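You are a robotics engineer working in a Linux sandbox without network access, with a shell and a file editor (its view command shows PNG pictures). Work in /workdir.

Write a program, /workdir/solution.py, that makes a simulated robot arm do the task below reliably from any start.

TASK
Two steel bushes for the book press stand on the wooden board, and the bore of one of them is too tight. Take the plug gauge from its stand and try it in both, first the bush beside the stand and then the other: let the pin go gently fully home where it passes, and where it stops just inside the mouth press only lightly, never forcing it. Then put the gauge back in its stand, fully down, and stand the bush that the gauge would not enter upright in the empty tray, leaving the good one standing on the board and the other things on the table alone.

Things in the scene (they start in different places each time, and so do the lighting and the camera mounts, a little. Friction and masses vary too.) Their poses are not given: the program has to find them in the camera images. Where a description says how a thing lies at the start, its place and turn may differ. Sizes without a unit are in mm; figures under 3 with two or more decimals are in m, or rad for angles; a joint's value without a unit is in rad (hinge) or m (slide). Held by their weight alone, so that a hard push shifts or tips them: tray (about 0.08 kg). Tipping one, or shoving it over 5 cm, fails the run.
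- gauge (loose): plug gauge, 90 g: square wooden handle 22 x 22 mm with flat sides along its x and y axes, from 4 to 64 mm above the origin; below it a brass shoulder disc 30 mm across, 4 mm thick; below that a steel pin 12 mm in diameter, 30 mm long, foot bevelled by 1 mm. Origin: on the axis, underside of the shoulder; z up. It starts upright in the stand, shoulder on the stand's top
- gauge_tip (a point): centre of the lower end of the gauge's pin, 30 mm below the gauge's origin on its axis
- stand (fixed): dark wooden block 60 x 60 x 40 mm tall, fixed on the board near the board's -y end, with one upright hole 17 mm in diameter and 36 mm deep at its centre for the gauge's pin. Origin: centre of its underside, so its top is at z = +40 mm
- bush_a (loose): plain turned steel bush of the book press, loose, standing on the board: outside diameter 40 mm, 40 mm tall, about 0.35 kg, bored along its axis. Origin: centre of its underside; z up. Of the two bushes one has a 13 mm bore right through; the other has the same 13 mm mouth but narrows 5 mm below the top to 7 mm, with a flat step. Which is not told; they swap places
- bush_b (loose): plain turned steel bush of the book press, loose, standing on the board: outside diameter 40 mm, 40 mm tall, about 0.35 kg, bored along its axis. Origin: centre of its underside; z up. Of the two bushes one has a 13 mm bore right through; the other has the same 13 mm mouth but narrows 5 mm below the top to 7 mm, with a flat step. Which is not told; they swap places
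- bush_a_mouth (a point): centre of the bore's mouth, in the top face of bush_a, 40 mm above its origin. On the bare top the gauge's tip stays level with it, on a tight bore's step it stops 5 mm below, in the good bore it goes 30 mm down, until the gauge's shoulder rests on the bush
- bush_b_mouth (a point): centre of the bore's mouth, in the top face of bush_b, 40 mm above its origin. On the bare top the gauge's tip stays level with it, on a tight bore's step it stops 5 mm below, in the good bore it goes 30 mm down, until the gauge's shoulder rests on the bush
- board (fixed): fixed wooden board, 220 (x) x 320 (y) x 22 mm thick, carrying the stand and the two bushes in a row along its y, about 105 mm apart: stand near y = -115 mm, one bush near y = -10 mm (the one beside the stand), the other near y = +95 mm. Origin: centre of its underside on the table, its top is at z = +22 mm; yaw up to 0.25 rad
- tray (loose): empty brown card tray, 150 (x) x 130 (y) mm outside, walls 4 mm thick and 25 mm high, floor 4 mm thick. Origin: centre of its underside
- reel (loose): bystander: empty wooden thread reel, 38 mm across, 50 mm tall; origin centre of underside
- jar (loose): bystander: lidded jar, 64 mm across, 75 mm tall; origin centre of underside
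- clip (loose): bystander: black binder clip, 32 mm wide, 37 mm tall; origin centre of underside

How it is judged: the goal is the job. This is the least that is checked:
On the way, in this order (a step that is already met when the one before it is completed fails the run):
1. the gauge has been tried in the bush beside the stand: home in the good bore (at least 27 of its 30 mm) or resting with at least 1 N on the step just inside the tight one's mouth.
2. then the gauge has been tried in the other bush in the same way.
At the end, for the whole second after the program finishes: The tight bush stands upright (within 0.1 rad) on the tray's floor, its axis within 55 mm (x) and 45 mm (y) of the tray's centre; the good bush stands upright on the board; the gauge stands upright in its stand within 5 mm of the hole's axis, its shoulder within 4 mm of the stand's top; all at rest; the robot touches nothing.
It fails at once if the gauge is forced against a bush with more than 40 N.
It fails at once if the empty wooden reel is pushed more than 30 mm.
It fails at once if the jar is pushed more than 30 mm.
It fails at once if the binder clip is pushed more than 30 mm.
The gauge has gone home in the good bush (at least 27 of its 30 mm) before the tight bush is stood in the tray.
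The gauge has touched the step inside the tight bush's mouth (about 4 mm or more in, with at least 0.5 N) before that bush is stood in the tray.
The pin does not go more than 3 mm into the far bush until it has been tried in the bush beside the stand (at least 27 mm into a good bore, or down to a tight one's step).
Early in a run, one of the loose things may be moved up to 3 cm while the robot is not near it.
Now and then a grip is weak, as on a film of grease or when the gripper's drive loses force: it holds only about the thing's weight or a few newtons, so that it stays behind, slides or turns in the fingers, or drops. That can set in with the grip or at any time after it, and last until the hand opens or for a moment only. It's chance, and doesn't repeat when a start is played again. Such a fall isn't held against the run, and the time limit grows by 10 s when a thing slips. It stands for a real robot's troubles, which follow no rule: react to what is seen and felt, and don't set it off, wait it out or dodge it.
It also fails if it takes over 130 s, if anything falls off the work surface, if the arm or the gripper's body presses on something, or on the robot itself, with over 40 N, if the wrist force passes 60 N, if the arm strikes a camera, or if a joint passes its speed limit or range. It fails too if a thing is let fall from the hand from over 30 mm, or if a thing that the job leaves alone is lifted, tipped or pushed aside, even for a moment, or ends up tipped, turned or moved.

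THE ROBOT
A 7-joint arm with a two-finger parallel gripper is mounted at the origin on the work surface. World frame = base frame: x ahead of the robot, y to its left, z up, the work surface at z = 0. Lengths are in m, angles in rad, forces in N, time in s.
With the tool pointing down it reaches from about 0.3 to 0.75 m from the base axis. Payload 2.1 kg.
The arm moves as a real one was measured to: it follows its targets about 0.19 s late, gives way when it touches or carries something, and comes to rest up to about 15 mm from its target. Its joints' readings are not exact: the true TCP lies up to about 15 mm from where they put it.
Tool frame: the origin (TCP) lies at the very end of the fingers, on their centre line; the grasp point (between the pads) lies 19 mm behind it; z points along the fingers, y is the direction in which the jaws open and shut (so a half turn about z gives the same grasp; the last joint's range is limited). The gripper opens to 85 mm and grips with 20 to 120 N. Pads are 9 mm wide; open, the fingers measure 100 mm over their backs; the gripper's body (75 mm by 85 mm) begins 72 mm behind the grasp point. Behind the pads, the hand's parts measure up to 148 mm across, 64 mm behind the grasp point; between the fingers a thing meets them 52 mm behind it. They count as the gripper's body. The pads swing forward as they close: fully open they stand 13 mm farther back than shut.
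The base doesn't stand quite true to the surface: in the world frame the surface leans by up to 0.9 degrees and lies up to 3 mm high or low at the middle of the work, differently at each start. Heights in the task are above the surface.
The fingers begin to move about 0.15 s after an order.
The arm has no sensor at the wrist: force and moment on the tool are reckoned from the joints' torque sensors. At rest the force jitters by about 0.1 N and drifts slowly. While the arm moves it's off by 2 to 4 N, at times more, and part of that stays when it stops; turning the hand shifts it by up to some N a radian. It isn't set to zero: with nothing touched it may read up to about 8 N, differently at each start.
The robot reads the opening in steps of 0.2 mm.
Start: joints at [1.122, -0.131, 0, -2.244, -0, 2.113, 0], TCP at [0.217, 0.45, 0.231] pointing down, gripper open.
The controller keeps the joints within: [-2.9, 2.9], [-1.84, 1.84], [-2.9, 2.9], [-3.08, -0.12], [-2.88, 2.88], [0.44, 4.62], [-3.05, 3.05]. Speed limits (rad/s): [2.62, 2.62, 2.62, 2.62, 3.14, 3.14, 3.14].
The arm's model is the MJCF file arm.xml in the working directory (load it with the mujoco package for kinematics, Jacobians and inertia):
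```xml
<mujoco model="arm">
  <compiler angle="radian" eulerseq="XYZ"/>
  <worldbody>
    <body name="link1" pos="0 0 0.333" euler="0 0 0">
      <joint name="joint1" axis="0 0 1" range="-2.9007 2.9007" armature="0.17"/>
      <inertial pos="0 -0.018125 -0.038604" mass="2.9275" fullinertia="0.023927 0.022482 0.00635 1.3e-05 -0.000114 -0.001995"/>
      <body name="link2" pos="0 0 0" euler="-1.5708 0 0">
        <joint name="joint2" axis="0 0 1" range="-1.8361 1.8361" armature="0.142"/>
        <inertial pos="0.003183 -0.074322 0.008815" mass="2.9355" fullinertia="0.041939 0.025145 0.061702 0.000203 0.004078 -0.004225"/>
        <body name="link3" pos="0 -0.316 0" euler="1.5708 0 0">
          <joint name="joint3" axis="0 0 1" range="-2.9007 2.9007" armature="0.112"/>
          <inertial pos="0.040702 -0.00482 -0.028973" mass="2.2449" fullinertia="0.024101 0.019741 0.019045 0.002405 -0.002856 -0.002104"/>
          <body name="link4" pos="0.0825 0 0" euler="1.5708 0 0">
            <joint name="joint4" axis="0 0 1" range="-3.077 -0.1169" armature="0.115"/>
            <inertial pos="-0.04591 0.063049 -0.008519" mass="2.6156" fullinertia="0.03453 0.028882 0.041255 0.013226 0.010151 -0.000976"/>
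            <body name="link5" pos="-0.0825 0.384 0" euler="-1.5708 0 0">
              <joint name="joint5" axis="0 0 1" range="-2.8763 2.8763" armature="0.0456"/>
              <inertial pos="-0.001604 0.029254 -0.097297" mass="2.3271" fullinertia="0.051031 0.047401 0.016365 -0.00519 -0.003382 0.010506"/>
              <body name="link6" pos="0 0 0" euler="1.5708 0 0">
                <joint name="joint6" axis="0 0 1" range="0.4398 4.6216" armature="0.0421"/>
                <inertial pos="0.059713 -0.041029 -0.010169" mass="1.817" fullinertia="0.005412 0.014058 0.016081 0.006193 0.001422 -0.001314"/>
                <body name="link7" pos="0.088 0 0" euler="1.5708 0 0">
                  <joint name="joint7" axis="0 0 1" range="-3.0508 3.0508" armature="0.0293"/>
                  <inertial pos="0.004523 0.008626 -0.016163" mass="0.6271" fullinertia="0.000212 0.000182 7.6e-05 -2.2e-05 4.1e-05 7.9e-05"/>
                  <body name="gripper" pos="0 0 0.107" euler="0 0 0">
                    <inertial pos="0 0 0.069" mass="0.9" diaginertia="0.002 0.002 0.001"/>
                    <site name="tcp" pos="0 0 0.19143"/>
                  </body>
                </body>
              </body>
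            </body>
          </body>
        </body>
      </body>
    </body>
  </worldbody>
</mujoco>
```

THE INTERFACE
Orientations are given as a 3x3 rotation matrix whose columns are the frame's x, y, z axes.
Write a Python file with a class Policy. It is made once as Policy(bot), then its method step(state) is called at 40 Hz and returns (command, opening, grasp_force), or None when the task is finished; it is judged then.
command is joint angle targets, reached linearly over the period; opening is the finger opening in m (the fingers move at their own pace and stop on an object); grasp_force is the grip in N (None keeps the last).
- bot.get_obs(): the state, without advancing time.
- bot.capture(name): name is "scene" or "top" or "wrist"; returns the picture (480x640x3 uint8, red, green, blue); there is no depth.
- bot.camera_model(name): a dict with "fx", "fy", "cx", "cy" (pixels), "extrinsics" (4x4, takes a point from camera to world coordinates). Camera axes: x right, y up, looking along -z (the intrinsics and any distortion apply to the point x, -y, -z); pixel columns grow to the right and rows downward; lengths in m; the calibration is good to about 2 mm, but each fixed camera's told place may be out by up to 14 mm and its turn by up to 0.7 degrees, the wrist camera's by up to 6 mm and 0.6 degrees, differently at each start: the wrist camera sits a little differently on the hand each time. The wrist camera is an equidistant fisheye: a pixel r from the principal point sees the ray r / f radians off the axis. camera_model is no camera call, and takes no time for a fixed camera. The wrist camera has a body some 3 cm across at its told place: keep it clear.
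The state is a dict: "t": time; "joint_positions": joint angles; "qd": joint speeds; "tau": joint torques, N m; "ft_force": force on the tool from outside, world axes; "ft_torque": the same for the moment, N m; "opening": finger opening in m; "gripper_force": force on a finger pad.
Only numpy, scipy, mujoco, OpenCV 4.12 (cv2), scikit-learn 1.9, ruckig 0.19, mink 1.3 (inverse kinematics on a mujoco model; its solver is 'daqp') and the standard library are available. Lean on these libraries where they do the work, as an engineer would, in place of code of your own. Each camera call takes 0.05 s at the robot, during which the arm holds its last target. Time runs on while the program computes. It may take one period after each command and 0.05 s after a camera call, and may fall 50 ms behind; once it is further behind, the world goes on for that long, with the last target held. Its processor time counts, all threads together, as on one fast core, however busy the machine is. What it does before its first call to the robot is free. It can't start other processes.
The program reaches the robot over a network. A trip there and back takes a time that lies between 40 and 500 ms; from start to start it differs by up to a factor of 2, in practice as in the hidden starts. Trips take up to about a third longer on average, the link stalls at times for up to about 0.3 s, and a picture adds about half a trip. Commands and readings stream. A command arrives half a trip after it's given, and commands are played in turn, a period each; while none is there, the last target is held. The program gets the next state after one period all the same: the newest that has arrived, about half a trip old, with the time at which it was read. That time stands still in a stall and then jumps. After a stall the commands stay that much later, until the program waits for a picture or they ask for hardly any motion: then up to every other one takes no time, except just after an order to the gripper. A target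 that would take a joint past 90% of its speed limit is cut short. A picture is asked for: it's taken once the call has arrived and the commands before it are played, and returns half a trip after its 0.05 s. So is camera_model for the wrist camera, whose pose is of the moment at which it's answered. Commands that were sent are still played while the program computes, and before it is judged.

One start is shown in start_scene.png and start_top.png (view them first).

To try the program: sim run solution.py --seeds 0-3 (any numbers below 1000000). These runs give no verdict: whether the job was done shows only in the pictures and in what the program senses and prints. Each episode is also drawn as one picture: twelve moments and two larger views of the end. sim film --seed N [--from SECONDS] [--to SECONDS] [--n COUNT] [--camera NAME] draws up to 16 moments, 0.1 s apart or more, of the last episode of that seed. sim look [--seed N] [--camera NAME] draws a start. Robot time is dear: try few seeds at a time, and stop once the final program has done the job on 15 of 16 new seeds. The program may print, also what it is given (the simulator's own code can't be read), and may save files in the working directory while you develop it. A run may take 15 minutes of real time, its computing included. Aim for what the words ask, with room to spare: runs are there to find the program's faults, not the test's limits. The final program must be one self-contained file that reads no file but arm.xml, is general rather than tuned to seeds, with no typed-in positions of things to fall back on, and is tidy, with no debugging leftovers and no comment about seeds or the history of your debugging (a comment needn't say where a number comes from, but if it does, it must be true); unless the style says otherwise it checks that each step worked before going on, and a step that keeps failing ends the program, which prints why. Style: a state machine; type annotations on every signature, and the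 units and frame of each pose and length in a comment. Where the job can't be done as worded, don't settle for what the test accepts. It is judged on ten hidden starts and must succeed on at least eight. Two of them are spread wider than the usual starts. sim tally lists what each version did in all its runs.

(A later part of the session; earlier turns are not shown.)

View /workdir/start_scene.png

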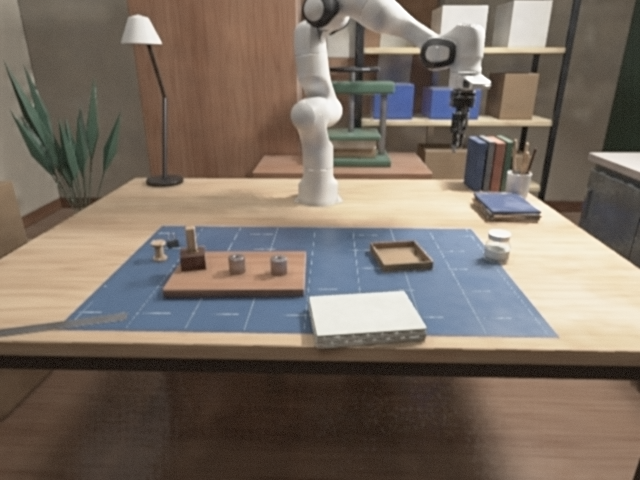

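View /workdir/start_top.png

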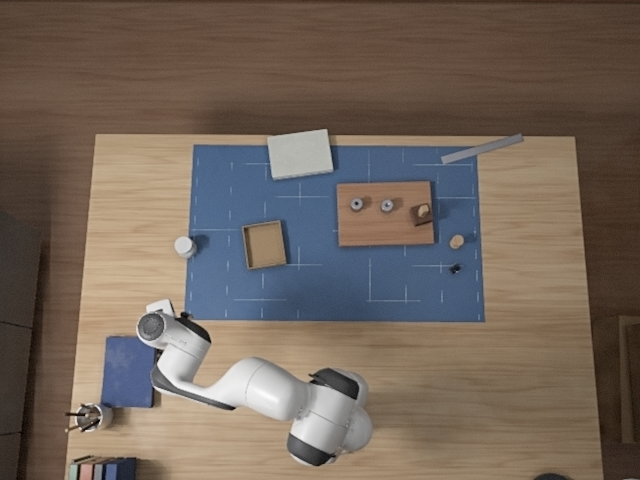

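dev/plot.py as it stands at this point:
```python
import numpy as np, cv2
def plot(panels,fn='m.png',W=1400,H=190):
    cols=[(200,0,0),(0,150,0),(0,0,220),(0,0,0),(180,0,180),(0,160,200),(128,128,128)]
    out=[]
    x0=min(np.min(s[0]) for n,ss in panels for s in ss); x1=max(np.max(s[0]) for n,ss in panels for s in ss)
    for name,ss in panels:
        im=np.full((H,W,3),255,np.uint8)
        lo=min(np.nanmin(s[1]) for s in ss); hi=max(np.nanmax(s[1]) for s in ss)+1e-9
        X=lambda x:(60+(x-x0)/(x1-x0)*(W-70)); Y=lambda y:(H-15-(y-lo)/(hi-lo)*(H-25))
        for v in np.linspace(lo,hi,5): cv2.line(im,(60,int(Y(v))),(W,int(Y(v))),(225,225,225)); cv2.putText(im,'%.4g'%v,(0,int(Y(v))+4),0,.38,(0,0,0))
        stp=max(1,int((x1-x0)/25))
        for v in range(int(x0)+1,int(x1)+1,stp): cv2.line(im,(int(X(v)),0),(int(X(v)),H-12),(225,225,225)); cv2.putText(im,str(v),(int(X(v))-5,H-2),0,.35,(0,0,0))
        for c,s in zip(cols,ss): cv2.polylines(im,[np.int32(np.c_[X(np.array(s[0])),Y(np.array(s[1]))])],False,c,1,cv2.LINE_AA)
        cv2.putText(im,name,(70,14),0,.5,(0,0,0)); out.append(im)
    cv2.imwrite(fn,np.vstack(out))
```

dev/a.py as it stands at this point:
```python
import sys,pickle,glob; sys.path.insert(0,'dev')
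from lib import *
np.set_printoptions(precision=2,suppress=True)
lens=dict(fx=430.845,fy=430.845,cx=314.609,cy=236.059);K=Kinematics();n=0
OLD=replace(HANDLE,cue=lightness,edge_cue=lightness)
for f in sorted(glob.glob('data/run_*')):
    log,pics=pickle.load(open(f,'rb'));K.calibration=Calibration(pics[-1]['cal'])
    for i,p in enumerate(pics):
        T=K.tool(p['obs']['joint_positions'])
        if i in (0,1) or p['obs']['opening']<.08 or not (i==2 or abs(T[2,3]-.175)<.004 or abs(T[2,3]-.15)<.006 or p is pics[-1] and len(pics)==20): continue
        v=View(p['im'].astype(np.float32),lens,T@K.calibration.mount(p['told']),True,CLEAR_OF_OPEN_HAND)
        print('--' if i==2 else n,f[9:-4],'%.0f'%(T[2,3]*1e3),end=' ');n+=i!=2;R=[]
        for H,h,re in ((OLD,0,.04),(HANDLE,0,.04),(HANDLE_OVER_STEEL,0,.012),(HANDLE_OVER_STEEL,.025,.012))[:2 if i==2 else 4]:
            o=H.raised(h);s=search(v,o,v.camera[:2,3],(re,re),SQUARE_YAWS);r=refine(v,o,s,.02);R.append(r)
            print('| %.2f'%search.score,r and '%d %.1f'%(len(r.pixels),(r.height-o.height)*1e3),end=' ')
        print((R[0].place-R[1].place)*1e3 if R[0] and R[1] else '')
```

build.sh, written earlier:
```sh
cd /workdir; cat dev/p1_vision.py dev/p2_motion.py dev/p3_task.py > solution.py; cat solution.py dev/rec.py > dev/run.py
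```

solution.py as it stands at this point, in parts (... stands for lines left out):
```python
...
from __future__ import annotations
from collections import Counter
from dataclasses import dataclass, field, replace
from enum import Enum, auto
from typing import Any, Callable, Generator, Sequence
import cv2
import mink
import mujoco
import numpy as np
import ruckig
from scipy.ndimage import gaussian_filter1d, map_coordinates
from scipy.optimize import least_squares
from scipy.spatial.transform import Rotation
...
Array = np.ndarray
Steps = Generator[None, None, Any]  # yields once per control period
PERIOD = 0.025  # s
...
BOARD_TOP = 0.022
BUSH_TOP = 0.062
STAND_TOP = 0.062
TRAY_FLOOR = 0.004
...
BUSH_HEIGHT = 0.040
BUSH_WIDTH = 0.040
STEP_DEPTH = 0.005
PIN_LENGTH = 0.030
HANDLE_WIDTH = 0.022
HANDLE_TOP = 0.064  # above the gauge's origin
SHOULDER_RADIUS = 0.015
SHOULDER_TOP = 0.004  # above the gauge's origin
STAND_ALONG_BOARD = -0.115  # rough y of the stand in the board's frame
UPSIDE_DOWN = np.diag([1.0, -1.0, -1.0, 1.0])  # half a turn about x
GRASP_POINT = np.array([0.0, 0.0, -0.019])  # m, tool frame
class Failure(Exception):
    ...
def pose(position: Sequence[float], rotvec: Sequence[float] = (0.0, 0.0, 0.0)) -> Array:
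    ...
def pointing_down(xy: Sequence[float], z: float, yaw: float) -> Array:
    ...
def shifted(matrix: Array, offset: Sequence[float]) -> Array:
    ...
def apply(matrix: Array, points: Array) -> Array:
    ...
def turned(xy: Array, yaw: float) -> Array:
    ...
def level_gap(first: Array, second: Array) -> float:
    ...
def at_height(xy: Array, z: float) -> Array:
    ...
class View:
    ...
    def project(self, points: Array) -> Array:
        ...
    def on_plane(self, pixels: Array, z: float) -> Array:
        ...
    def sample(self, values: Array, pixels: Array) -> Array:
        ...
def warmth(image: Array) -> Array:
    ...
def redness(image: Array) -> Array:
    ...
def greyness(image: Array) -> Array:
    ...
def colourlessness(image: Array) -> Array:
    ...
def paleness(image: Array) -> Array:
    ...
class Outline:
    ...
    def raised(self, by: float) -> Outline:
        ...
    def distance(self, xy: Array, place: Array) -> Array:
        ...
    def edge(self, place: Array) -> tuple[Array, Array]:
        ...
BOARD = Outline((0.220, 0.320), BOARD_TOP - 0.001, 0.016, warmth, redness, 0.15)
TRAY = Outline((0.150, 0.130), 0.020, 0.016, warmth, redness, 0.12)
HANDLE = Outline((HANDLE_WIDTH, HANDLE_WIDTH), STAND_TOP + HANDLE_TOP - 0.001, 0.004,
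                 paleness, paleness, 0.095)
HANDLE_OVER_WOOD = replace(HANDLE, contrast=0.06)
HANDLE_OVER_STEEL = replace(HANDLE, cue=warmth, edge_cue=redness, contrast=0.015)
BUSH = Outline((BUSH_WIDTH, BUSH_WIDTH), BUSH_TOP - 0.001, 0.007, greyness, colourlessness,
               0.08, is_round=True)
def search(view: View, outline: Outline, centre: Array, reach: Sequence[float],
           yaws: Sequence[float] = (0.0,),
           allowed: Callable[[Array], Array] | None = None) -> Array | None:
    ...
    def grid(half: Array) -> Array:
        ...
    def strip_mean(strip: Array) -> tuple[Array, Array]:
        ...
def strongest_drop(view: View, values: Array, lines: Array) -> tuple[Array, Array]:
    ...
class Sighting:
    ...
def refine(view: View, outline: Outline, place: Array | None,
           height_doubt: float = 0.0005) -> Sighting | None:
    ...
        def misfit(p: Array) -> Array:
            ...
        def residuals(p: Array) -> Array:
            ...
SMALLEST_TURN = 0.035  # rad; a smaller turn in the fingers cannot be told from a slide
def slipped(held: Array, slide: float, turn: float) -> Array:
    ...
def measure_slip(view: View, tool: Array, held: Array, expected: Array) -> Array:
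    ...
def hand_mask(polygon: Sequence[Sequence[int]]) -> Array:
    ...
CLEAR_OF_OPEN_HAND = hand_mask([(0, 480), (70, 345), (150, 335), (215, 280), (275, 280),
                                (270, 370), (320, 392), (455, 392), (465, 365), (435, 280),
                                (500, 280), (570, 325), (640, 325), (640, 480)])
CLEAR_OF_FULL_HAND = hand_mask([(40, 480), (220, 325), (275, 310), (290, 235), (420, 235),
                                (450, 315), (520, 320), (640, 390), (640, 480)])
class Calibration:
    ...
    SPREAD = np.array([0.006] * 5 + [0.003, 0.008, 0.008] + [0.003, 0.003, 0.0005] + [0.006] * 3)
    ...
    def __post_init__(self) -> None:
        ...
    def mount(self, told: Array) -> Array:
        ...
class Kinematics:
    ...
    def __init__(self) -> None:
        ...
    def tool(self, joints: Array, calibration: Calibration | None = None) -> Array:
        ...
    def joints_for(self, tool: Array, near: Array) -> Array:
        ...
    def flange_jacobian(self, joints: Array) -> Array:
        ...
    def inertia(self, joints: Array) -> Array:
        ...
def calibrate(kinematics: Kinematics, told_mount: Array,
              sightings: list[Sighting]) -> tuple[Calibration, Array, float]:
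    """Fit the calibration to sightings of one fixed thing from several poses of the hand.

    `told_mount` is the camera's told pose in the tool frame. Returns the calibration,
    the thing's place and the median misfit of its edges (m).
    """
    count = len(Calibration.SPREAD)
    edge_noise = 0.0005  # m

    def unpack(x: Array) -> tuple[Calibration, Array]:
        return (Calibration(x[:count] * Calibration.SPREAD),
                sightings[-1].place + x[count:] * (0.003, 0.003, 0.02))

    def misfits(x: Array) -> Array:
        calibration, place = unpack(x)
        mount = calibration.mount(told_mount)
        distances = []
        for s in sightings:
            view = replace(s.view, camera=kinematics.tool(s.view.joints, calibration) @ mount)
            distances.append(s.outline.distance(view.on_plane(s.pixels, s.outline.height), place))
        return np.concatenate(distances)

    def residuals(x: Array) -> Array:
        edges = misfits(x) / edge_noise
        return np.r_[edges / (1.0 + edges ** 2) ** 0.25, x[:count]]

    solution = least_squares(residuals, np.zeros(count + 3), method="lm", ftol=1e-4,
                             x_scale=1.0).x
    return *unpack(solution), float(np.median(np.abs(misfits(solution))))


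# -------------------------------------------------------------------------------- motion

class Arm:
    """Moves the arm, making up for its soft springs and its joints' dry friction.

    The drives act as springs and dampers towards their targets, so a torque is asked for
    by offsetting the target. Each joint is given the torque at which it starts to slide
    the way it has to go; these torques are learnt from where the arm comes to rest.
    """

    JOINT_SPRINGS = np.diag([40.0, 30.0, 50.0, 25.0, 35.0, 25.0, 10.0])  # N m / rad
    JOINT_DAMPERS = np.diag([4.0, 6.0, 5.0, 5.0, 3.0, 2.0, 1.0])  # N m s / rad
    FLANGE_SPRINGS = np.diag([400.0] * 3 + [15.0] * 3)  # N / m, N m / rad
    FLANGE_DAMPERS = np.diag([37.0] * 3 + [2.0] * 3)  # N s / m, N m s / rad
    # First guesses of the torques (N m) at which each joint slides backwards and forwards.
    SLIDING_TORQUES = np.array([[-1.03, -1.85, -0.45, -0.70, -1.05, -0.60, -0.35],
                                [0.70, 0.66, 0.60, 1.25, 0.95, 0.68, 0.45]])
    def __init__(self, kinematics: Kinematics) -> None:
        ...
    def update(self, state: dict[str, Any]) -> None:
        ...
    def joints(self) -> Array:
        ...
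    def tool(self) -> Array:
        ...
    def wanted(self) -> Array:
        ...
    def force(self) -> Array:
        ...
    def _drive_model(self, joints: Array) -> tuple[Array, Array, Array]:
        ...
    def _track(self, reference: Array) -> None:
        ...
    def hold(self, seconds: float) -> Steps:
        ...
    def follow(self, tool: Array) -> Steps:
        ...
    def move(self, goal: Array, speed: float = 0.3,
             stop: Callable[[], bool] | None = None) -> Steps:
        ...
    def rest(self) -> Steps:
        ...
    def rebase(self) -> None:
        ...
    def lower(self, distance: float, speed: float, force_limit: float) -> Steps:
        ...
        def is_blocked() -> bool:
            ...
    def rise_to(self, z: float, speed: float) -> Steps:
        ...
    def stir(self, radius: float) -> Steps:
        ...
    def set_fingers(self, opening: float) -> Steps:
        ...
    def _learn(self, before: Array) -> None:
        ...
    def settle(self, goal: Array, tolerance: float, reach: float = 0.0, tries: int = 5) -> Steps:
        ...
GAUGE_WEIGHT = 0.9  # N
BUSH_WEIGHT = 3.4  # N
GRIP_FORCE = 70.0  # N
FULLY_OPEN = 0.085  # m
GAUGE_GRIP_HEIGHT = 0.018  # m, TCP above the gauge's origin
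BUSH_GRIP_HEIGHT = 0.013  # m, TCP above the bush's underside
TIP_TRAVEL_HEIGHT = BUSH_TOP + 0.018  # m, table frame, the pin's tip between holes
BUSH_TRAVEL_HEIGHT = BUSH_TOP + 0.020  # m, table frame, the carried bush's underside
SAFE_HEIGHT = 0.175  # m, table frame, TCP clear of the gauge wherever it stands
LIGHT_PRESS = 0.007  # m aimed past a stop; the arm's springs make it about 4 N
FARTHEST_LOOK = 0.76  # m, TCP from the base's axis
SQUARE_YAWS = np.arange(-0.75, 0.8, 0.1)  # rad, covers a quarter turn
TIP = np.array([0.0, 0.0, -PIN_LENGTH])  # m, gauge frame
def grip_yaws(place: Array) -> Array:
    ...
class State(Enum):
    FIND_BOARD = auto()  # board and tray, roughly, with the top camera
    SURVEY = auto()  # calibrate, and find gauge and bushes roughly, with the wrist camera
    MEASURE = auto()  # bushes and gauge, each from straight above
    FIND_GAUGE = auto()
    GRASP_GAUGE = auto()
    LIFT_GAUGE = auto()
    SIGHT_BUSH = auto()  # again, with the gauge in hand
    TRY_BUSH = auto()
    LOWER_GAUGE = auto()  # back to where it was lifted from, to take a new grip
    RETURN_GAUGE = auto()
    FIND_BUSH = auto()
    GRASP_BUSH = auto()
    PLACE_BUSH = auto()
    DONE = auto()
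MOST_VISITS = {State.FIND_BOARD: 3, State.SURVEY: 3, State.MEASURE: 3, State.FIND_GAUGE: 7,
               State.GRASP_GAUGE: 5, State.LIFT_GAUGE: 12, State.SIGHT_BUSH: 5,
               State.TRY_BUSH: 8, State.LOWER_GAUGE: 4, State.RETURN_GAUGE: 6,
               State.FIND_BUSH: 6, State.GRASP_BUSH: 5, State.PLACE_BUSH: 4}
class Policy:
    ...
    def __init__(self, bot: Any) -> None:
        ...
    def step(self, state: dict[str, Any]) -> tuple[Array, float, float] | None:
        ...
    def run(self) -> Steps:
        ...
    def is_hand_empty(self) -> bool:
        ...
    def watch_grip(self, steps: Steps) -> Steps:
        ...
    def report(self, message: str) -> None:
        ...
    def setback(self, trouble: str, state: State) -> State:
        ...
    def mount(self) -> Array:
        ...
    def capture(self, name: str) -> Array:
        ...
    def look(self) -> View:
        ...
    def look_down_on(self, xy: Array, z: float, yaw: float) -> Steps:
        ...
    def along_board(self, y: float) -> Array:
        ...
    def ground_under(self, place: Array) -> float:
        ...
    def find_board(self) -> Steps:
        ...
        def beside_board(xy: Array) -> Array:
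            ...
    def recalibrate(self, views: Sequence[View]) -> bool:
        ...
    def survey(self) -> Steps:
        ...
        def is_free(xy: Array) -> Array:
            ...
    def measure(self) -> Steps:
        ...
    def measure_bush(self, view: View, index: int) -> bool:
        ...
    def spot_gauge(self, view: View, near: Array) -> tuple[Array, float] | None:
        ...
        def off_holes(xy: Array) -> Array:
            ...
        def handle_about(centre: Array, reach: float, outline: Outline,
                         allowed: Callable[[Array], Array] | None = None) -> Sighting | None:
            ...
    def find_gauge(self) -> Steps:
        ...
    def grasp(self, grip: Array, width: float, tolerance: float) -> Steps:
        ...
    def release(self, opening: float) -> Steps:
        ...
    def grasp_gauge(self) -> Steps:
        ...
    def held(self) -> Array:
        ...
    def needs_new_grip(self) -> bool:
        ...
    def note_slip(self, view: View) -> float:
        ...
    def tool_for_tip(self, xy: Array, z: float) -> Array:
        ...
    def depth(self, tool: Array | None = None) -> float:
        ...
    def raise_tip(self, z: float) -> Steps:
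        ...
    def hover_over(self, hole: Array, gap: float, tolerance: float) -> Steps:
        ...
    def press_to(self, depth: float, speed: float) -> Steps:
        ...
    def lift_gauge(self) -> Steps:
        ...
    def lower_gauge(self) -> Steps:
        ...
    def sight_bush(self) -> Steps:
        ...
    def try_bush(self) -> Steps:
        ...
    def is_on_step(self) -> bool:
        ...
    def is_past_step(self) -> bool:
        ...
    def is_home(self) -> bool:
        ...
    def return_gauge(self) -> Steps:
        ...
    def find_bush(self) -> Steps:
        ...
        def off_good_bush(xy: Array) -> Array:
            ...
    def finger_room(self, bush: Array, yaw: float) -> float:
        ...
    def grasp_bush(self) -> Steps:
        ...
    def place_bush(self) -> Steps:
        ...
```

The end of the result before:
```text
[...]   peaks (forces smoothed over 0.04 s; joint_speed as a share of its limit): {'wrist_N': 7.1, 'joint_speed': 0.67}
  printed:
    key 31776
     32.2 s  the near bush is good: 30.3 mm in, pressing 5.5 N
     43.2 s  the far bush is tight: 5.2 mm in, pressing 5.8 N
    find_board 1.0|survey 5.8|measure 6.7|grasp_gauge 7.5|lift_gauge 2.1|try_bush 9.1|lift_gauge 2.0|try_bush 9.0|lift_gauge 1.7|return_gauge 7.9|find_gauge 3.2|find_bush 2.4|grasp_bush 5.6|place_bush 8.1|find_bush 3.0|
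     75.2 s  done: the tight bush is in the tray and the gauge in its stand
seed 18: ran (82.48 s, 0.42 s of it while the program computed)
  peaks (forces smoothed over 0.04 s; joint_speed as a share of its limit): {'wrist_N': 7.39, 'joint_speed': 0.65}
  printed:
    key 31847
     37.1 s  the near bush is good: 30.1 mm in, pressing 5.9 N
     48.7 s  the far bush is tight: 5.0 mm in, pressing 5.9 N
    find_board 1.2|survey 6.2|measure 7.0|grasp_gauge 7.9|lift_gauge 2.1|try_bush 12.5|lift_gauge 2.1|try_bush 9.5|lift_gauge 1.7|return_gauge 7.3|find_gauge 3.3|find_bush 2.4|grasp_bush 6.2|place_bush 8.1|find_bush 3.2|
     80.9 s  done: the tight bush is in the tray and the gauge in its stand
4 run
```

```bash
cd /workdir; cat > dev/a.py <<'E'
import sys,glob,pickle; sys.path.insert(0,'dev');sys.path.insert(0,'.')
from solution import *; from plot import plot
np.set_printoptions(precision=2,suppress=True,linewidth=200)
A=Arm(Kinematics())
for k in (31847,31776):
    log,pics=pickle.load(open(f'data/run_{k}.pkl','rb'));print(k)
    for i in range(1,len(log)-1):
        st,u,r,o=log[i]
        if np.abs(log[i+1][2]-r).max()>1e-6 and all(np.abs(log[i-j][2]-r).max()<1e-9 for j in range(15)) and 14<st['t']<47:
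            q=st['joint_positions'];print('%.1f'%st['t'],(r-q)*1e3,A._drive_model(q)[0]@(u-q),(A.kinematics.tool(r)-A.kinematics.tool(q))[:3,3]*1e3)
E
python dev/a.py
```

```text
31847
17.3 [-2.24 -0.29  2.16 -0.06  2.59  1.92 -0.84] [ 0.61  0.56  0.19 -0.6   1.08  0.78 -0.34] [0.68 0.18 0.32]
18.4 [-0.55 -1.27 -0.02 -2.34 -0.02  3.98 -0.45] [ 0.6   0.56 -0.01  1.21 -0.09 -0.47  0.45] [ 0.15 -0.36  0.12]
19.5 [ 0.68  0.6   0.01 -0.26  2.59  2.47 -1.05] [-0.9  -1.82  0.18 -0.69  1.06  0.76 -0.36] [ 0.63  0.55 -0.21]
20.5 [ 0.1   0.13  0.03  0.14  0.05 -0.11  0.06] [ 0.63  0.55  0.09  1.21 -0.03 -0.24  0.45] [ 0.03  0.07 -0.03]
21.6 [-0.06  0.9  -0.02 -0.22  0.    0.02 -0.04] [-0.16 -0.46  0.06  0.13  0.    0.11  0.04] [-0.32  0.05 -0.59]
27.0 [ 0.68 -0.55 -0.02  0.38 -4.01 -1.18  2.23] [ 0.76 -0.04  0.17 -0.24 -0.26  0.83  0.26] [-0.06 -0.22  0.36]
28.1 [ 0.72 -0.14 -0.01  0.01 -0.   -0.72  0.44] [-0.82 -2.32  0.15  0.71  0.01 -0.41 -0.36] [-0.14  0.41  0.02]
29.0 [ 0.53 -0.24  0.01 -0.08 -0.   -0.44  0.37] [ 0.74 -2.34  0.16 -0.3  -0.08  0.83  0.45] [-0.1   0.31  0.06]
29.9 [ 0.29 -0.13 -0.   -0.05 -0.02 -0.06  0.18] [ 0.77 -2.36  0.12 -0.29 -0.07  0.06  0.45] [-0.    0.16  0.05]
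33.1 [-0.06 -0.   -0.01  0.01 -0.01  0.08 -0.06] [ 0.31  0.06  0.09 -0.32  1.06  0.83 -0.36] [ 0.03 -0.04  0.01]
36.3 [-0.4  13.32 -0.02 -1.83 -0.36 13.73 -0.03] [ 0.74  2.02  0.06 -1.5   1.05  0.91 -0.36] [-0.16 -0.24 -6.9 ]
41.6 [ 0.51 -0.36 -0.02  0.49 -5.46 -1.4   2.74] [ 0.68 -0.03  0.14 -0.25 -0.81  0.8   0.38] [-0.03 -0.55  0.29]
42.7 [ 0.74  0.13  0.   -0.25  0.    0.67  0.43] [-0.68 -2.33  0.16 -0.32  0.08 -0.45 -0.36] [ 0.01  0.43 -0.12]
43.7 [ 0.49  0.23 -0.01  0.19 -0.01 -0.61  0.27] [ 0.86  0.08  0.15  1.14 -0.04  0.8   0.45] [-0.16  0.26 -0.11]
44.9 [ 0.06  0.64 -0.02  1.22 -0.03 -0.65  0.03] [ 0.87 -2.32  0.1  -0.32 -0.05  0.8   0.45] [0.28 0.05 0.1 ]
31776
16.3 [-2.75 -0.74  3.29 -0.76  3.01  2.59 -1.07] [ 0.66  0.54  0.31 -0.63  1.09  0.8  -0.35] [0.7  0.47 0.31]
17.4 [-0.48 -1.94  0.02 -2.96 -0.05  4.54 -0.32] [ 0.62  0.51  0.02  1.19 -0.17 -0.44  0.45] [ 0.12 -0.28  0.23]
18.5 [ 0.9   1.94 -0.01  0.29  2.83  3.24 -1.01] [-0.9  -1.71  0.17 -0.71  1.07  0.78 -0.36] [ 0.84  0.52 -0.56]
19.4 [ 0.06  0.27 -0.   -0.02  0.04  0.57 -0.05] [0.65 0.54 0.09 1.18 0.17 0.8  0.45] [ 0.1   0.   -0.09]
20.5 [-0.02  0.74 -0.   -0.35 -0.04 -0.03  0.01] [-0.14 -0.44  0.07  0.11  0.01  0.13  0.05] [-0.37  0.1  -0.51]
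25.5 [ 0.75 -0.64  0.1   0.45 -2.2  -1.6   1.65] [ 0.77  0.04  0.18 -0.29  0.97  0.84 -0.31] [-0.1   0.13  0.34]
28.6 [ 0.59 -0.38  0.03 -0.02  0.49 -1.01  0.1 ] [ 0.74  0.1   0.15 -0.37  1.09  0.84 -0.36] [-0.2   0.37  0.08]
31.5 [ 0.92 15.49  0.02 -2.15  0.77 16.08  0.2 ] [ 0.79  1.89  0.19 -1.47  1.1   1.02 -0.36] [-0.2   0.51 -6.74]
36.6 [ 1.38 -0.28 -0.02  0.47 -5.   -2.06  3.02] [ 0.87  0.06  0.25 -0.33  0.84  0.81 -0.17] [-0.31 -0.02  0.15]
37.7 [ 1.57 -0.19  0.   -0.23  0.   -0.11  0.97] [-0.68 -2.18  0.24 -0.35 -0.02 -0.09 -0.35] [-0.21  0.79 -0.01]
38.7 [ 0.85 -0.17  0.    0.09 -0.03 -0.86  0.52] [ 0.78 -2.18  0.19 -0.35 -0.07  0.82  0.45] [-0.22  0.41  0.05]
39.5 [ 0.51 -0.19 -0.02 -0.04  0.04 -0.16  0.34] [ 0.85 -2.2   0.14 -0.34 -0.05  0.33  0.45] [-0.06  0.25  0.07]
42.6 [ 0.3  13.58 -0.02 -2.85  0.67 14.68 -0.15] [ 0.91  1.91  0.14 -1.54  1.1   0.98 -0.36] [-0.15  0.18 -6.8 ]
```

```bash
cd /workdir; sed -i 's/\[\[-1.03, -1.85, -0.45, -0.70, -1.05, -0.60, -0.35\]/[[-0.90, -1.78, -0.45, -0.68, -1.00, -0.46, -0.36]/; s/\[0.70, 0.66, 0.60, 1.25, 0.95, 0.68, 0.45\]/[0.72, 0.57, 0.60, 1.20, 1.07, 0.79, 0.45]/' dev/p2_motion.py; sh dev/build.sh; awk 'length>100{print FILENAME": "FNR}' solution.py; wc -l solution.py; sed -n '/^# -* task/,$p' solution.py
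```

```text
solution.py: 1159
1294 solution.py
# ---------------------------------------------------------------------------------- task

GAUGE_WEIGHT = 0.9  # N
BUSH_WEIGHT = 3.4  # N
GRIP_FORCE = 70.0  # N
FULLY_OPEN = 0.085  # m
GAUGE_GRIP_HEIGHT = 0.018  # m, TCP above the gauge's origin
BUSH_GRIP_HEIGHT = 0.013  # m, TCP above the bush's underside
TIP_TRAVEL_HEIGHT = BUSH_TOP + 0.018  # m, table frame, the pin's tip between holes
BUSH_TRAVEL_HEIGHT = BUSH_TOP + 0.020  # m, table frame, the carried bush's underside
SAFE_HEIGHT = 0.175  # m, table frame, TCP clear of the gauge wherever it stands
LIGHT_PRESS = 0.007  # m aimed past a stop; the arm's springs make it about 4 N
FARTHEST_LOOK = 0.76  # m, TCP from the base's axis
SQUARE_YAWS = np.arange(-0.75, 0.8, 0.1)  # rad, covers a quarter turn
TIP = np.array([0.0, 0.0, -PIN_LENGTH])  # m, gauge frame


def grip_yaws(place: Array) -> Array:
    """Tool yaws covering a quarter turn, for a square handle at about `place`.

    They keep the camera to one side of the hand, where a look straight down on a
    distant thing takes no more reach than gripping it does.
    """
    sideways = np.arctan2(place[1], place[0]) + 1.75
    return np.clip(place[2], sideways - 0.2, sideways + 0.2) + SQUARE_YAWS


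class State(Enum):
    FIND_BOARD = auto()  # board and tray, roughly, with the top camera
    SURVEY = auto()  # calibrate, and find gauge and bushes roughly, with the wrist camera
    MEASURE = auto()  # bushes and gauge, each from straight above
    FIND_GAUGE = auto()
    GRASP_GAUGE = auto()
    LIFT_GAUGE = auto()
    SIGHT_BUSH = auto()  # again, with the gauge in hand
    TRY_BUSH = auto()
    LOWER_GAUGE = auto()  # back to where it was lifted from, to take a new grip
    RETURN_GAUGE = auto()
    FIND_BUSH = auto()
    GRASP_BUSH = auto()
    PLACE_BUSH = auto()
    DONE = auto()


MOST_VISITS = {State.FIND_BOARD: 3, State.SURVEY: 3, State.MEASURE: 3, State.FIND_GAUGE: 7,
               State.GRASP_GAUGE: 5, State.LIFT_GAUGE: 12, State.SIGHT_BUSH: 5,
               State.TRY_BUSH: 8, State.LOWER_GAUGE: 4, State.RETURN_GAUGE: 6,
               State.FIND_BUSH: 6, State.GRASP_BUSH: 5, State.PLACE_BUSH: 4}


class Policy:
    """The state machine. Each state is a generator that returns the state to go to next."""

    def __init__(self, bot: Any) -> None:
        self.bot = bot
        self.kinematics = Kinematics()
        self.arm = Arm(self.kinematics)
        self.machine = self.run()
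        self.trouble = "nothing"  # the latest thing that went wrong
        self.lens: dict[str, Any] = {}  # of the wrist camera
        self.told_mount = np.eye(4)  # wrist camera, tool frame
        self.sightings: list[Sighting] = []  # of the board, for the calibration
        # Places (m and rad, table frame); all are filled in from the pictures.
        self.board = self.tray = self.stand = self.gauge = np.full(3, np.nan)
        self.bushes: list[Array] = []  # the one beside the stand first
        self.gauge_height = np.nan  # m, table frame, its origin where it stands
        self.bush_base = np.nan  # m, table frame, the tight bush's underside
        self.passes: list[bool] = []  # the verdicts so far, in the order of `bushes`
        self.is_freshly_sighted = False  # the bush that is to be tried next
        self.misses = 0  # tries in a row that did not find the bore
        # What is in the hand.
        self.held_width = 0.0  # m, zero when nothing is held
        self.was_weak = False  # whether the pads' force has sagged since the fingers closed
        self.as_gripped = np.eye(4)  # gauge, tool frame
        self.slip = np.zeros(2)  # m, rad: how it has slid and turned in the fingers since
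        self.slip_zero = np.zeros(2)  # m, rad: what a picture showed before any slip
        self.lifted_from = np.eye(4)  # tool pose, table frame
        self.bush_hang = 0.0  # m, from the TCP down to the bush's underside

    def step(self, state: dict[str, Any]) -> tuple[Array, float, float] | None:
        self.arm.update(state)
        try:
            next(self.machine)
        except StopIteration:
            return None
        return self.arm.target, self.arm.opening, GRIP_FORCE

    def run(self) -> Steps:
        handlers: dict[State, Callable[[], Steps]] = {
            State.FIND_BOARD: self.find_board, State.SURVEY: self.survey,
            State.MEASURE: self.measure,
            State.FIND_GAUGE: self.find_gauge, State.GRASP_GAUGE: self.grasp_gauge,
            State.LIFT_GAUGE: self.lift_gauge, State.SIGHT_BUSH: self.sight_bush,
            State.TRY_BUSH: self.try_bush, State.LOWER_GAUGE: self.lower_gauge,
            State.RETURN_GAUGE: self.return_gauge, State.FIND_BUSH: self.find_bush,
            State.GRASP_BUSH: self.grasp_bush, State.PLACE_BUSH: self.place_bush}
        visits: Counter[State] = Counter()
        state = State.FIND_BOARD
        try:
            while state is not State.DONE:
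                visits[state] += 1
                if visits[state] > MOST_VISITS[state]:
                    raise Failure(f"it keeps failing; the last trouble: {self.trouble}")
                state = yield from self.watch_grip(handlers[state]())
            self.report("done: the tight bush is in the tray and the gauge in its stand")
        except Failure as failure:
            self.report(f"giving up in {state.name}: {failure}")

    @property
    def is_hand_empty(self) -> bool:
        """Whether the fingers have closed past the width of what they should hold."""
        return bool(self.arm.state["opening"] < self.held_width - 0.010)

    def watch_grip(self, steps: Steps) -> Steps:
        """Run one state, leaving it at once if the fingers close on nothing."""
        while not self.is_hand_empty:
            self.was_weak |= self.arm.state["gripper_force"] < 0.75 * GRIP_FORCE
            try:
                next(steps)
            except StopIteration as end:
                return end.value
            yield
        was_gauge = self.held_width == HANDLE_WIDTH
        where = self.arm.tool[:2, 3]
        self.held_width = self.arm.payload = 0.0
        self.arm.velocity = np.zeros(7)
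        if was_gauge:
            self.gauge = np.r_[where, self.gauge[2]]
            return self.setback("the gauge has left the fingers", State.FIND_GAUGE)
        self.bushes[self.passes.index(False)] = np.r_[where, 0.0]
        return self.setback("the bush has left the fingers", State.FIND_BUSH)

    def report(self, message: str) -> None:
        print(f"{self.arm.state['t']:5.1f} s  {message}")

    def setback(self, trouble: str, state: State) -> State:
        """Note what went wrong; returns the state that deals with it."""
        self.trouble = trouble
        self.report(f"{trouble} -> {state.name}")
        return state

    # ---- looking

    @property
    def mount(self) -> Array:
        """The wrist camera's calibrated pose, tool frame."""
        return self.kinematics.calibration.mount(self.told_mount)

    def capture(self, name: str) -> Array:
        """Take a picture, and judge the network's delay from how long that took."""
        before = self.arm.state["t"]
        image = self.bot.capture(name).astype(np.float32)
        self.arm.update(self.bot.get_obs())
        trip = (self.arm.state["t"] - before - 0.05) / 1.5  # s
        self.arm.round_trip = max(min(self.arm.round_trip, trip), 0.04)
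        return image

    def look(self) -> View:
        """A wrist picture; the arm should be standing still."""
        image = self.capture("wrist")
        clear = CLEAR_OF_FULL_HAND if self.held_width else CLEAR_OF_OPEN_HAND
        return View(image, self.lens, self.arm.tool @ self.mount, True, clear, self.arm.joints)

    def look_down_on(self, xy: Array, z: float, yaw: float) -> Steps:
        """Return a picture from straight above `xy`, the TCP at height z (m, table frame)."""
        tool = pointing_down(xy, z, yaw)
        tool[:2, 3] += xy[:2] - (tool @ self.mount)[:2, 3]
        tool[:2, 3] *= min(1.0, FARTHEST_LOOK / np.linalg.norm(tool[:2, 3]))
        yield from self.arm.move(tool, 0.3 if self.held_width else 0.4)
        yield from self.arm.hold(0.35)
        return self.look()

    def along_board(self, y: float) -> Array:
        """Table-frame x, y (m) of the point at `y` (m) on the board's centre line."""
        return self.board[:2] + turned(np.array([0.0, y]), self.board[2])

    def ground_under(self, place: Array) -> float:
        """Height (m, table frame) of the board, tray floor or table at a place."""
        if BOARD.distance(place[:2], self.board) < 0:
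            return BOARD_TOP
        return TRAY_FLOOR if TRAY.distance(place[:2], self.tray) < 0 else 0.0

    def find_board(self) -> Steps:
        self.lens = self.bot.camera_model("wrist")
        self.told_mount = np.linalg.inv(self.arm.tool) @ self.lens["extrinsics"]
        model = self.bot.camera_model("top")
        view = View(self.capture("top"), model, model["extrinsics"])
        middle, reach = np.array([0.55, 0.0]), (0.28, 0.55)  # m, the arm's working area
        board = search(view, BOARD, middle, reach, np.arange(-0.54, 0.55, 0.06))

        def beside_board(xy: Array) -> Array:
            return BOARD.distance(xy, board) > 0.05

        tray = None if board is None else search(view, TRAY, middle, reach, SQUARE_YAWS,
                                                 beside_board)
        yield from self.arm.hold(PERIOD)
        if tray is None:
            return self.setback("the board and tray are not both in view", State.FIND_BOARD)
        self.board, self.tray = board, tray
        return State.SURVEY

    def recalibrate(self, views: Sequence[View]) -> bool:
        """Add the board as seen in the pictures to the calibration. False if it does not fit."""
        for view in views:
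            rough = self.board
            if len(self.sightings) < 2:
                yaws = self.board[2] + np.arange(-0.06, 0.07, 0.03)
                rough = search(view, BOARD, self.board, (0.055, 0.055), yaws)
            sighting = refine(view, BOARD, rough, 0.01)
            if sighting is None:
                return False
            self.sightings.append(sighting)
        board = self.sightings[-1].place
        if len(self.sightings) > 1:
            calibration, board, misfit = calibrate(self.kinematics, self.told_mount, self.sightings)
            if misfit > 0.0004:
                return False
            self.kinematics.calibration = calibration
            for sighting in self.sightings:
                sighting.view.camera = self.kinematics.tool(sighting.view.joints) @ self.mount
        self.tray = self.tray + board - self.board  # the top camera is as far out for both
        self.board = board
        return True

    def survey(self) -> Steps:
        self.sightings = []
        views = []
        # A quarter turn of the hand between two pictures shows where the camera sits on it.
        for y, turn in ((0.0, 0.0), (STAND_ALONG_BOARD, np.pi / 2)):  # m, rad, board frame
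            views.append((yield from self.look_down_on(self.along_board(y), 0.23,
                                                       self.board[2] + turn)))
            if not self.recalibrate(views[-1:]):
                return self.setback("the board's edges do not fit the picture", State.SURVEY)
        stand = np.r_[self.along_board(STAND_ALONG_BOARD), self.board[2] + np.pi / 2]
        gauge = search(views[1], HANDLE, stand, (0.06, 0.04), grip_yaws(stand))
        if gauge is None:
            return self.setback("the gauge is not seen in its stand", State.SURVEY)
        bushes: list[Array] = []

        def is_free(xy: Array) -> Array:
            apart = [np.linalg.norm(xy - place[:2], axis=-1) > 0.038 for place in [gauge] + bushes]
            return (BOARD.distance(xy, self.board) < 0) & np.all(apart, axis=0)

        for _ in range(2):
            bush = search(views[0], BUSH, self.board, (0.13, 0.17), allowed=is_free)
            if bush is None:
                return self.setback("two bushes are not seen on the board", State.SURVEY)
            bushes.append(bush)
        self.bushes = [bushes[i] for i in np.argsort([level_gap(b, gauge) for b in bushes])]
        self.gauge = gauge
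        return State.MEASURE

    def measure(self) -> Steps:
        """All three are seen from one height and yaw, so that the camera's errors cancel."""
        views = []
        for place in (self.bushes[1], self.bushes[0], self.gauge):
            views.append((yield from self.look_down_on(place, 0.15, self.gauge[2])))
        if not self.recalibrate(views):
            return self.setback("the board's edges do not fit the pictures", State.SURVEY)
        if not (self.measure_bush(views[0], 1) and self.measure_bush(views[1], 0)):
            return self.setback("a bush is not seen clearly from above", State.SURVEY)
        rough = search(views[2], HANDLE, self.gauge, (0.015, 0.015), grip_yaws(self.gauge))
        handle = refine(views[2], HANDLE, rough, 0.005)
        if handle is None or len(handle.pixels) < 30:
            return self.setback("the gauge is not seen clearly from above", State.SURVEY)
        self.stand = self.gauge = handle.place
        self.gauge_height = STAND_TOP
        return State.GRASP_GAUGE

    def measure_bush(self, view: View, index: int) -> bool:
        """Update a bush's place from a picture taken above it. False if it is not seen."""
        bush = refine(view, BUSH, search(view, BUSH, self.bushes[index], (0.04, 0.04)), 0.003)
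        if bush is None or len(bush.pixels) < 40:
            return False
        self.bushes[index] = bush.place
        return True

    # ---- the gauge

    def spot_gauge(self, view: View, near: Array) -> tuple[Array, float] | None:
        """Place and origin's height (m, table frame) of the gauge if it stands about `near`."""
        yaws = grip_yaws(np.r_[self.stand[:2], self.gauge[2]])

        def off_holes(xy: Array) -> Array:
            return np.all([np.linalg.norm(xy - hole[:2], axis=-1) > 0.025
                           for hole in [self.stand] + self.bushes], axis=0)

        def handle_about(centre: Array, reach: float, outline: Outline,
                         allowed: Callable[[Array], Array] | None = None) -> Sighting | None:
            if level_gap(centre, near) > 0.05:
                return None
            rough = search(view, outline, centre, (reach, reach), yaws, allowed)
            found = refine(view, outline, rough, 0.02)
            return found if found and len(found.pixels) >= 42 else None

        if found := handle_about(self.stand, 0.03, HANDLE):
            is_in_hole = (level_gap(found.place, self.stand) < 0.0045
                          and found.height < HANDLE.height + 0.018)
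            return found.place, STAND_TOP if is_in_hole else STAND_TOP + PIN_LENGTH
        for bush in self.bushes:
            if found := handle_about(bush, 0.012, HANDLE_OVER_STEEL):
                is_home = found.height < HANDLE.height + 0.009
< truncated lines 305-308 >
...ace, on_its_pin)

    def find_gauge(self) -> Steps:
        self.arm.opening = FULLY_OPEN
        yield from self.arm.hold(0.3)
        yield from self.arm.rise_to(SAFE_HEIGHT, 0.25)
        yaw = self.gauge[2]
        holes = [hole for hole in [self.stand] + self.bushes if level_gap(hole, self.gauge) > 0.02]
        for near in [self.gauge] + holes:
            found = self.spot_gauge((yield from self.look_down_on(near, SAFE_HEIGHT, yaw)), near)
            if found and level_gap(found[0], near) > 0.008:
                near = found[0]
                view = yield from self.look_down_on(near, SAFE_HEIGHT, yaw)
                found = self.spot_gauge(view, near)
            if found:
                self.gauge, self.gauge_height = found
                break
        else:
            raise Failure("the gauge is not standing anywhere; it may have fallen over")
        is_in_stand = self.gauge_height == STAND_TOP and level_gap(self.gauge, self.stand) < 0.01
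        return State.FIND_BUSH if is_in_stand and len(self.passes) == 2 else State.GRASP_GAUGE

    def grasp(self, grip: Array, width: float, tolerance: float) -> Steps:
        """From above, close on a thing `width` (m) wide at the tool pose `grip` (table frame).

        `tolerance` is for the hand's position (m). Returns whether the thing is firmly held.
        """
        arm = self.arm
        lag = yield from arm.lower(arm.wanted[2, 3] - grip[2, 3], 0.1, 10.0)
        if lag > 0.008:
            arm.rebase()
            return False
        yield from arm.settle(grip, tolerance)
        arm.rebase()
        yield from arm.set_fingers(0.0)
        arm.rebase()
        if abs(arm.state["opening"] - width) > 0.006 or arm.state["gripper_force"] < GRIP_FORCE / 3:
            yield from self.release(width + 0.022)
            return False
        self.held_width, self.was_weak = width, False
        return True

    def release(self, opening: float) -> Steps:
        """Stop pressing and open the fingers to `opening` (m)."""
        self.held_width = self.arm.payload = 0.0
        self.arm.rebase()
        yield from self.arm.set_fingers(opening)
        if self.arm.state["opening"] < opening - 0.010:
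            raise Failure("the fingers do not open")

    def grasp_gauge(self) -> Steps:
        arm = self.arm
        grip = pointing_down(self.gauge, self.gauge_height + GAUGE_GRIP_HEIGHT, self.gauge[2])
        arm.opening = 0.055
        yield from arm.move(shifted(grip, (0.0, 0.0, 0.065)))
        if not (yield from self.grasp(grip, HANDLE_WIDTH, 0.0007)):
            return self.setback("no firm grip on the gauge", State.FIND_GAUGE)
        # The jaws centre and square the handle; along the pads it stays as it stood.
        stood = np.linalg.inv(arm.tool) @ pose(np.r_[self.gauge[:2], self.gauge_height])
        self.as_gripped = pose((stood[0, 3], 0.0, stood[2, 3]),
                               (0.0, -np.arcsin(stood[0, 2]), 0.0)) @ UPSIDE_DOWN
        self.slip = np.zeros(2)
        self.slip_zero = measure_slip(self.look(), arm.tool, self.as_gripped, self.slip)
        if abs(self.slip_zero[0]) > 0.005 or abs(self.slip_zero[1]) > 2 * SMALLEST_TURN:
            self.slip, self.slip_zero = self.slip_zero, np.zeros(2)  # it did not stand as thought
        arm.payload = GAUGE_WEIGHT
        return State.LIFT_GAUGE

    @property
    def held(self) -> Array:
        """The gauge's pose, tool frame."""
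        return slipped(self.as_gripped, *self.slip)

    @property
    def needs_new_grip(self) -> bool:
        """Whether the gauge has slipped too far to be aimed at a bore."""
        return bool(self.slip[0] > 0.01 or abs(self.slip[1]) > SMALLEST_TURN)

    def note_slip(self, view: View) -> float:
        """Follow the gauge in the fingers; returns its slide outwards since the last look (m)."""
        if self.is_hand_empty:
            return 0.0
        slip = measure_slip(view, self.arm.tool, self.as_gripped, self.slip_zero + self.slip)
        slide, turn = slip - self.slip_zero - self.slip
        # An edge in the background can mimic a small slide, so that needs a felt cause.
        if abs(slide) < (0.0007 if self.was_weak else 0.003) and abs(turn) < SMALLEST_TURN:
            return 0.0
        self.slip = slip - self.slip_zero
        self.report(f"the gauge slid {slide * 1e3:+.1f} mm and turned {turn:+.2f} rad")
        return slide

    def tool_for_tip(self, xy: Array, z: float) -> Array:
        """Tool pose that holds the gauge upright, its tip at xy, z (m, table frame)."""
        upright = pose((xy[0], xy[1], z + PIN_LENGTH), (0.0, 0.0, self.gauge[2]))
        return upright @ np.linalg.inv(self.held)

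    def depth(self, tool: Array | None = None) -> float:
        """How far (m) the tip is below the holes' mouths, now or at a tool pose (table frame)."""
        return BUSH_TOP - apply((self.arm.tool if tool is None else tool) @ self.held, TIP)[2]

    def raise_tip(self, z: float) -> Steps:
        """Draw the gauge straight up until its tip is at least at z (m, table frame)."""
        wanted = self.arm.wanted
        yield from self.arm.rise_to(wanted[2, 3] + z - BUSH_TOP + self.depth(wanted), 0.06)

    def hover_over(self, hole: Array, gap: float, tolerance: float) -> Steps:
        """Bring the tip to rest `gap` (m) over a hole's place, to within `tolerance` (m)."""
        goal = self.tool_for_tip(hole, BUSH_TOP + gap)
        yield from self.raise_tip(BUSH_TOP + gap + 0.012)
        yield from self.arm.move(shifted(goal, (0.0, 0.0, 0.013)))
        yield from self.arm.move(goal, 0.05)
        yield from self.arm.rest()
        yield from self.arm.settle(goal, tolerance, apply(self.held, TIP)[2])
        self.arm.rebase()

    def press_to(self, depth: float, speed: float) -> Steps:
        """Lower the tip at `speed` (m/s) to press lightly on a stop `depth` (m) below the mouth.

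        A picture then tells whether the gauge went with the hand or slid in the fingers.
        """
        yield from self.arm.lower(depth + LIGHT_PRESS - self.depth(self.arm.wanted), speed, 6.0)
        self.note_slip(self.look())

    def lift_gauge(self) -> Steps:
        self.arm.rebase()
        self.lifted_from = self.arm.tool
        yield from self.raise_tip(TIP_TRAVEL_HEIGHT)
        yield from self.arm.hold(0.2)
        if self.note_slip(self.look()) > 0.004 and abs(self.slip[1]) < 0.08:
            return self.setback("the gauge slid while being lifted", State.LOWER_GAUGE)
        if self.needs_new_grip or self.misses >= 2:
            self.misses = 0
            return self.setback("the gauge needs a new grip", State.RETURN_GAUGE)
        if len(self.passes) == 2:
            return State.RETURN_GAUGE
        return State.SIGHT_BUSH if self.misses else State.TRY_BUSH

    def lower_gauge(self) -> Steps:
        yield from self.arm.rest()
        self.gauge = np.r_[self.lifted_from[:2, 3], self.gauge[2]]
        yield from self.arm.lower(self.arm.wanted[2, 3] - self.lifted_from[2, 3], 0.015, 3.0)
        yield from self.release(0.055)
        return State.FIND_GAUGE

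    def sight_bush(self) -> Steps:
        index = len(self.passes)
        yield from self.raise_tip(TIP_TRAVEL_HEIGHT)
        view = yield from self.look_down_on(self.bushes[index], self.arm.wanted[2, 3],
                                            self.gauge[2])
        if not self.measure_bush(view, index):
            return self.setback("the bush is not seen clearly", State.SIGHT_BUSH)
        self.is_freshly_sighted = True
        return State.TRY_BUSH

    def try_bush(self) -> Steps:
        arm, index = self.arm, len(self.passes)
        yield from self.hover_over(self.bushes[index], 0.005, 0.0003)
        view = self.look()
        self.note_slip(view)
        if self.needs_new_grip:
            return self.setback("the gauge slipped on the way", State.RETURN_GAUGE)
        was_sighted, self.is_freshly_sighted = self.is_freshly_sighted, False
        rim = refine(replace(view, clear=None), BUSH, self.bushes[index])  # half hidden by the gauge
        if not (was_sighted or rim and len(rim.pixels) >= 35
                and level_gap(rim.place, self.bushes[index]) < 0.002):
            return self.setback("the bush is not where it was", State.SIGHT_BUSH)

        unloaded = arm.force[2]  # N
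        yield from self.press_to(STEP_DEPTH, 0.012)
        if not (self.is_on_step() or self.is_past_step()):
            self.report(f"the pin stopped {self.depth() * 1e3:.1f} mm in; feeling for the bore")
            yield from arm.stir(0.006)
            yield from self.press_to(STEP_DEPTH, 0.012)
        if self.is_on_step() and arm.force[2] - unloaded < 2.0:
            yield from self.press_to(STEP_DEPTH + 0.003, 0.012)
        if self.is_past_step():
            yield from self.press_to(PIN_LENGTH, 0.02)
            if not (self.is_home() or self.is_on_step()):
                yield from arm.stir(0.003)
                yield from self.press_to(PIN_LENGTH, 0.02)
        if self.needs_new_grip:
            return self.setback("the gauge slipped in the bush", State.LIFT_GAUGE)

        felt = f"{self.depth() * 1e3:.1f} mm in, pressing {arm.force[2] - unloaded:.1f} N"
        if not (self.is_home() or self.is_on_step()):
            self.misses += 1
            return self.setback(f"the pin is neither home nor on a step: {felt}", State.LIFT_GAUGE)
        self.misses = 0
        self.passes.append(self.is_home())
        self.report(f"the {('near', 'far')[index]} bush is "
                    f"{'good' if self.passes[-1] else 'tight'}: {felt}")
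        if len(self.passes) == 2 and self.passes[0] == self.passes[1]:
            self.passes = []
            return self.setback("both bushes felt alike", State.LIFT_GAUGE)
        return State.LIFT_GAUGE

    def is_on_step(self) -> bool:
        return bool(self.depth() > STEP_DEPTH - 0.002) and not self.is_past_step()

    def is_past_step(self) -> bool:
        return bool(self.depth() > STEP_DEPTH + 0.004)

    def is_home(self) -> bool:
        return bool(-0.002 < self.depth() - PIN_LENGTH < 0.005)

    def return_gauge(self) -> Steps:
        arm = self.arm
        doubt = 0.008 if self.needs_new_grip else 0.0  # m, in how far down the tip hangs
        yield from self.hover_over(self.stand, 0.005 + doubt, 0.001)
        yield from self.press_to(PIN_LENGTH, 0.025)
        if self.depth() < PIN_LENGTH - 0.003 - doubt:
            self.report(f"the pin stopped {self.depth() * 1e3:.1f} mm in; feeling for the hole")
            yield from arm.stir(0.009)
            yield from self.press_to(PIN_LENGTH, 0.025)
        if self.depth() < PIN_LENGTH - 0.003 - doubt:
            return self.setback("the gauge does not go down in its stand", State.LIFT_GAUGE)
        yield from self.release(0.055)
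        self.gauge = np.r_[self.stand[:2], self.gauge[2]]
        return State.FIND_GAUGE

    # ---- the tight bush

    def find_bush(self) -> Steps:
        arm, tight = self.arm, self.passes.index(False)
        arm.opening = FULLY_OPEN
        yield from arm.rise_to(0.15, 0.25)

        def off_good_bush(xy: Array) -> Array:
            return np.linalg.norm(xy - self.bushes[1 - tight][:2], axis=-1) > 0.025

        # Reach of the search in x and y (m), TCP height (m) and tool yaw on the board (rad).
        close, wide = ((0.05, 0.05), 0.16, np.pi / 2), ((0.10, 0.20), 0.23, 0.0)
        for reach, height, turn in (close, wide, close):
            near = self.bushes[tight]
            view = yield from self.look_down_on(near, height, self.board[2] + turn)
            self.bush_base = self.ground_under(near)
            outline = BUSH.raised(self.bush_base - BOARD_TOP)
            bush = refine(view, outline, search(view, outline, near, reach,
                                                allowed=off_good_bush), 0.02)
            if bush is None or len(bush.pixels) < 50:
                continue
            self.bushes[tight] = bush.place
            if level_gap(bush.place, near) < 0.03 and abs(bush.height - outline.height) < 0.012:
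                break
        else:
            raise Failure("the tight bush is not seen standing; it may have fallen over")
        is_in_tray = TRAY.distance(bush.place[:2], self.tray) < -BUSH_WIDTH / 2
        return State.DONE if is_in_tray else State.GRASP_BUSH

    def finger_room(self, bush: Array, yaw: float) -> float:
        """Room (m) beside the fingers when they straddle the bush's place at a tool yaw."""
        fingers = bush[:2] + turned(np.array([[0.0, 0.04], [0.0, -0.04]]), yaw)
        gaps = [np.linalg.norm(fingers - self.stand[:2], axis=1) - 0.045,
                BUSH.distance(fingers, self.bushes[self.passes.index(True)]),
                TRAY.distance(fingers, self.tray)]
        if self.bush_base < BOARD_TOP:
            gaps.append(BOARD.distance(fingers, self.board))
        return float(np.min(gaps))

    def grasp_bush(self) -> Steps:
        arm, bush = self.arm, self.bushes[self.passes.index(False)]
        yaws = self.board[2] + np.radians([90, 60, 30, 0, -30, -60])
        yaw = yaws[np.argmax([min(self.finger_room(bush, yaw), 0.04) for yaw in yaws])]
        grip = pointing_down(bush, self.bush_base + BUSH_GRIP_HEIGHT, yaw)
        arm.opening = 0.065
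        yield from arm.move(pointing_down(bush, 0.14, yaw))
        if not (yield from self.grasp(grip, BUSH_WIDTH, 0.0012)):
            return self.setback("no firm grip on the bush", State.FIND_BUSH)
        self.bush_hang = arm.tool[2, 3] - self.bush_base
        arm.payload = BUSH_WEIGHT
        yield from arm.rise_to(BUSH_TRAVEL_HEIGHT + self.bush_hang, 0.1)
        yield from arm.rest()
        return State.PLACE_BUSH

    def place_bush(self) -> Steps:
        arm = self.arm
        height = BUSH_TRAVEL_HEIGHT + self.bush_hang
        yield from arm.rise_to(height, 0.1)
        yield from arm.move(pointing_down(self.tray, height, self.tray[2] + np.pi / 2), 0.25)
        yield from arm.hold(0.3)
        tray = search(self.look(), TRAY, self.tray, (0.06, 0.06),
                      self.tray[2] + np.arange(-0.4, 0.41, 0.1))
        if tray is None:
            return self.setback("the tray is not seen", State.PLACE_BUSH)
        self.tray = tray
        gap = 0.03  # m, allows for a bush that has slid down in the fingers
        above = pointing_down(tray, TRAY_FLOOR + self.bush_hang + gap, tray[2] + np.pi / 2)
        yield from arm.move(above, 0.15)
        yield from arm.hold(arm.round_trip)
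        for distance in (gap + LIGHT_PRESS, LIGHT_PRESS, LIGHT_PRESS):
            if (yield from arm.lower(distance, 0.025, 4.0)) > 0.003:
                break
        else:
            return self.setback("the bush does not reach the tray's floor", State.PLACE_BUSH)
        yield from self.release(0.062)
        self.bushes[self.passes.index(False)] = np.r_[arm.tool[:2, 3], 0.0]
        yield from arm.rise_to(arm.wanted[2, 3] + BUSH_HEIGHT, 0.15)
        return State.FIND_BUSH
```

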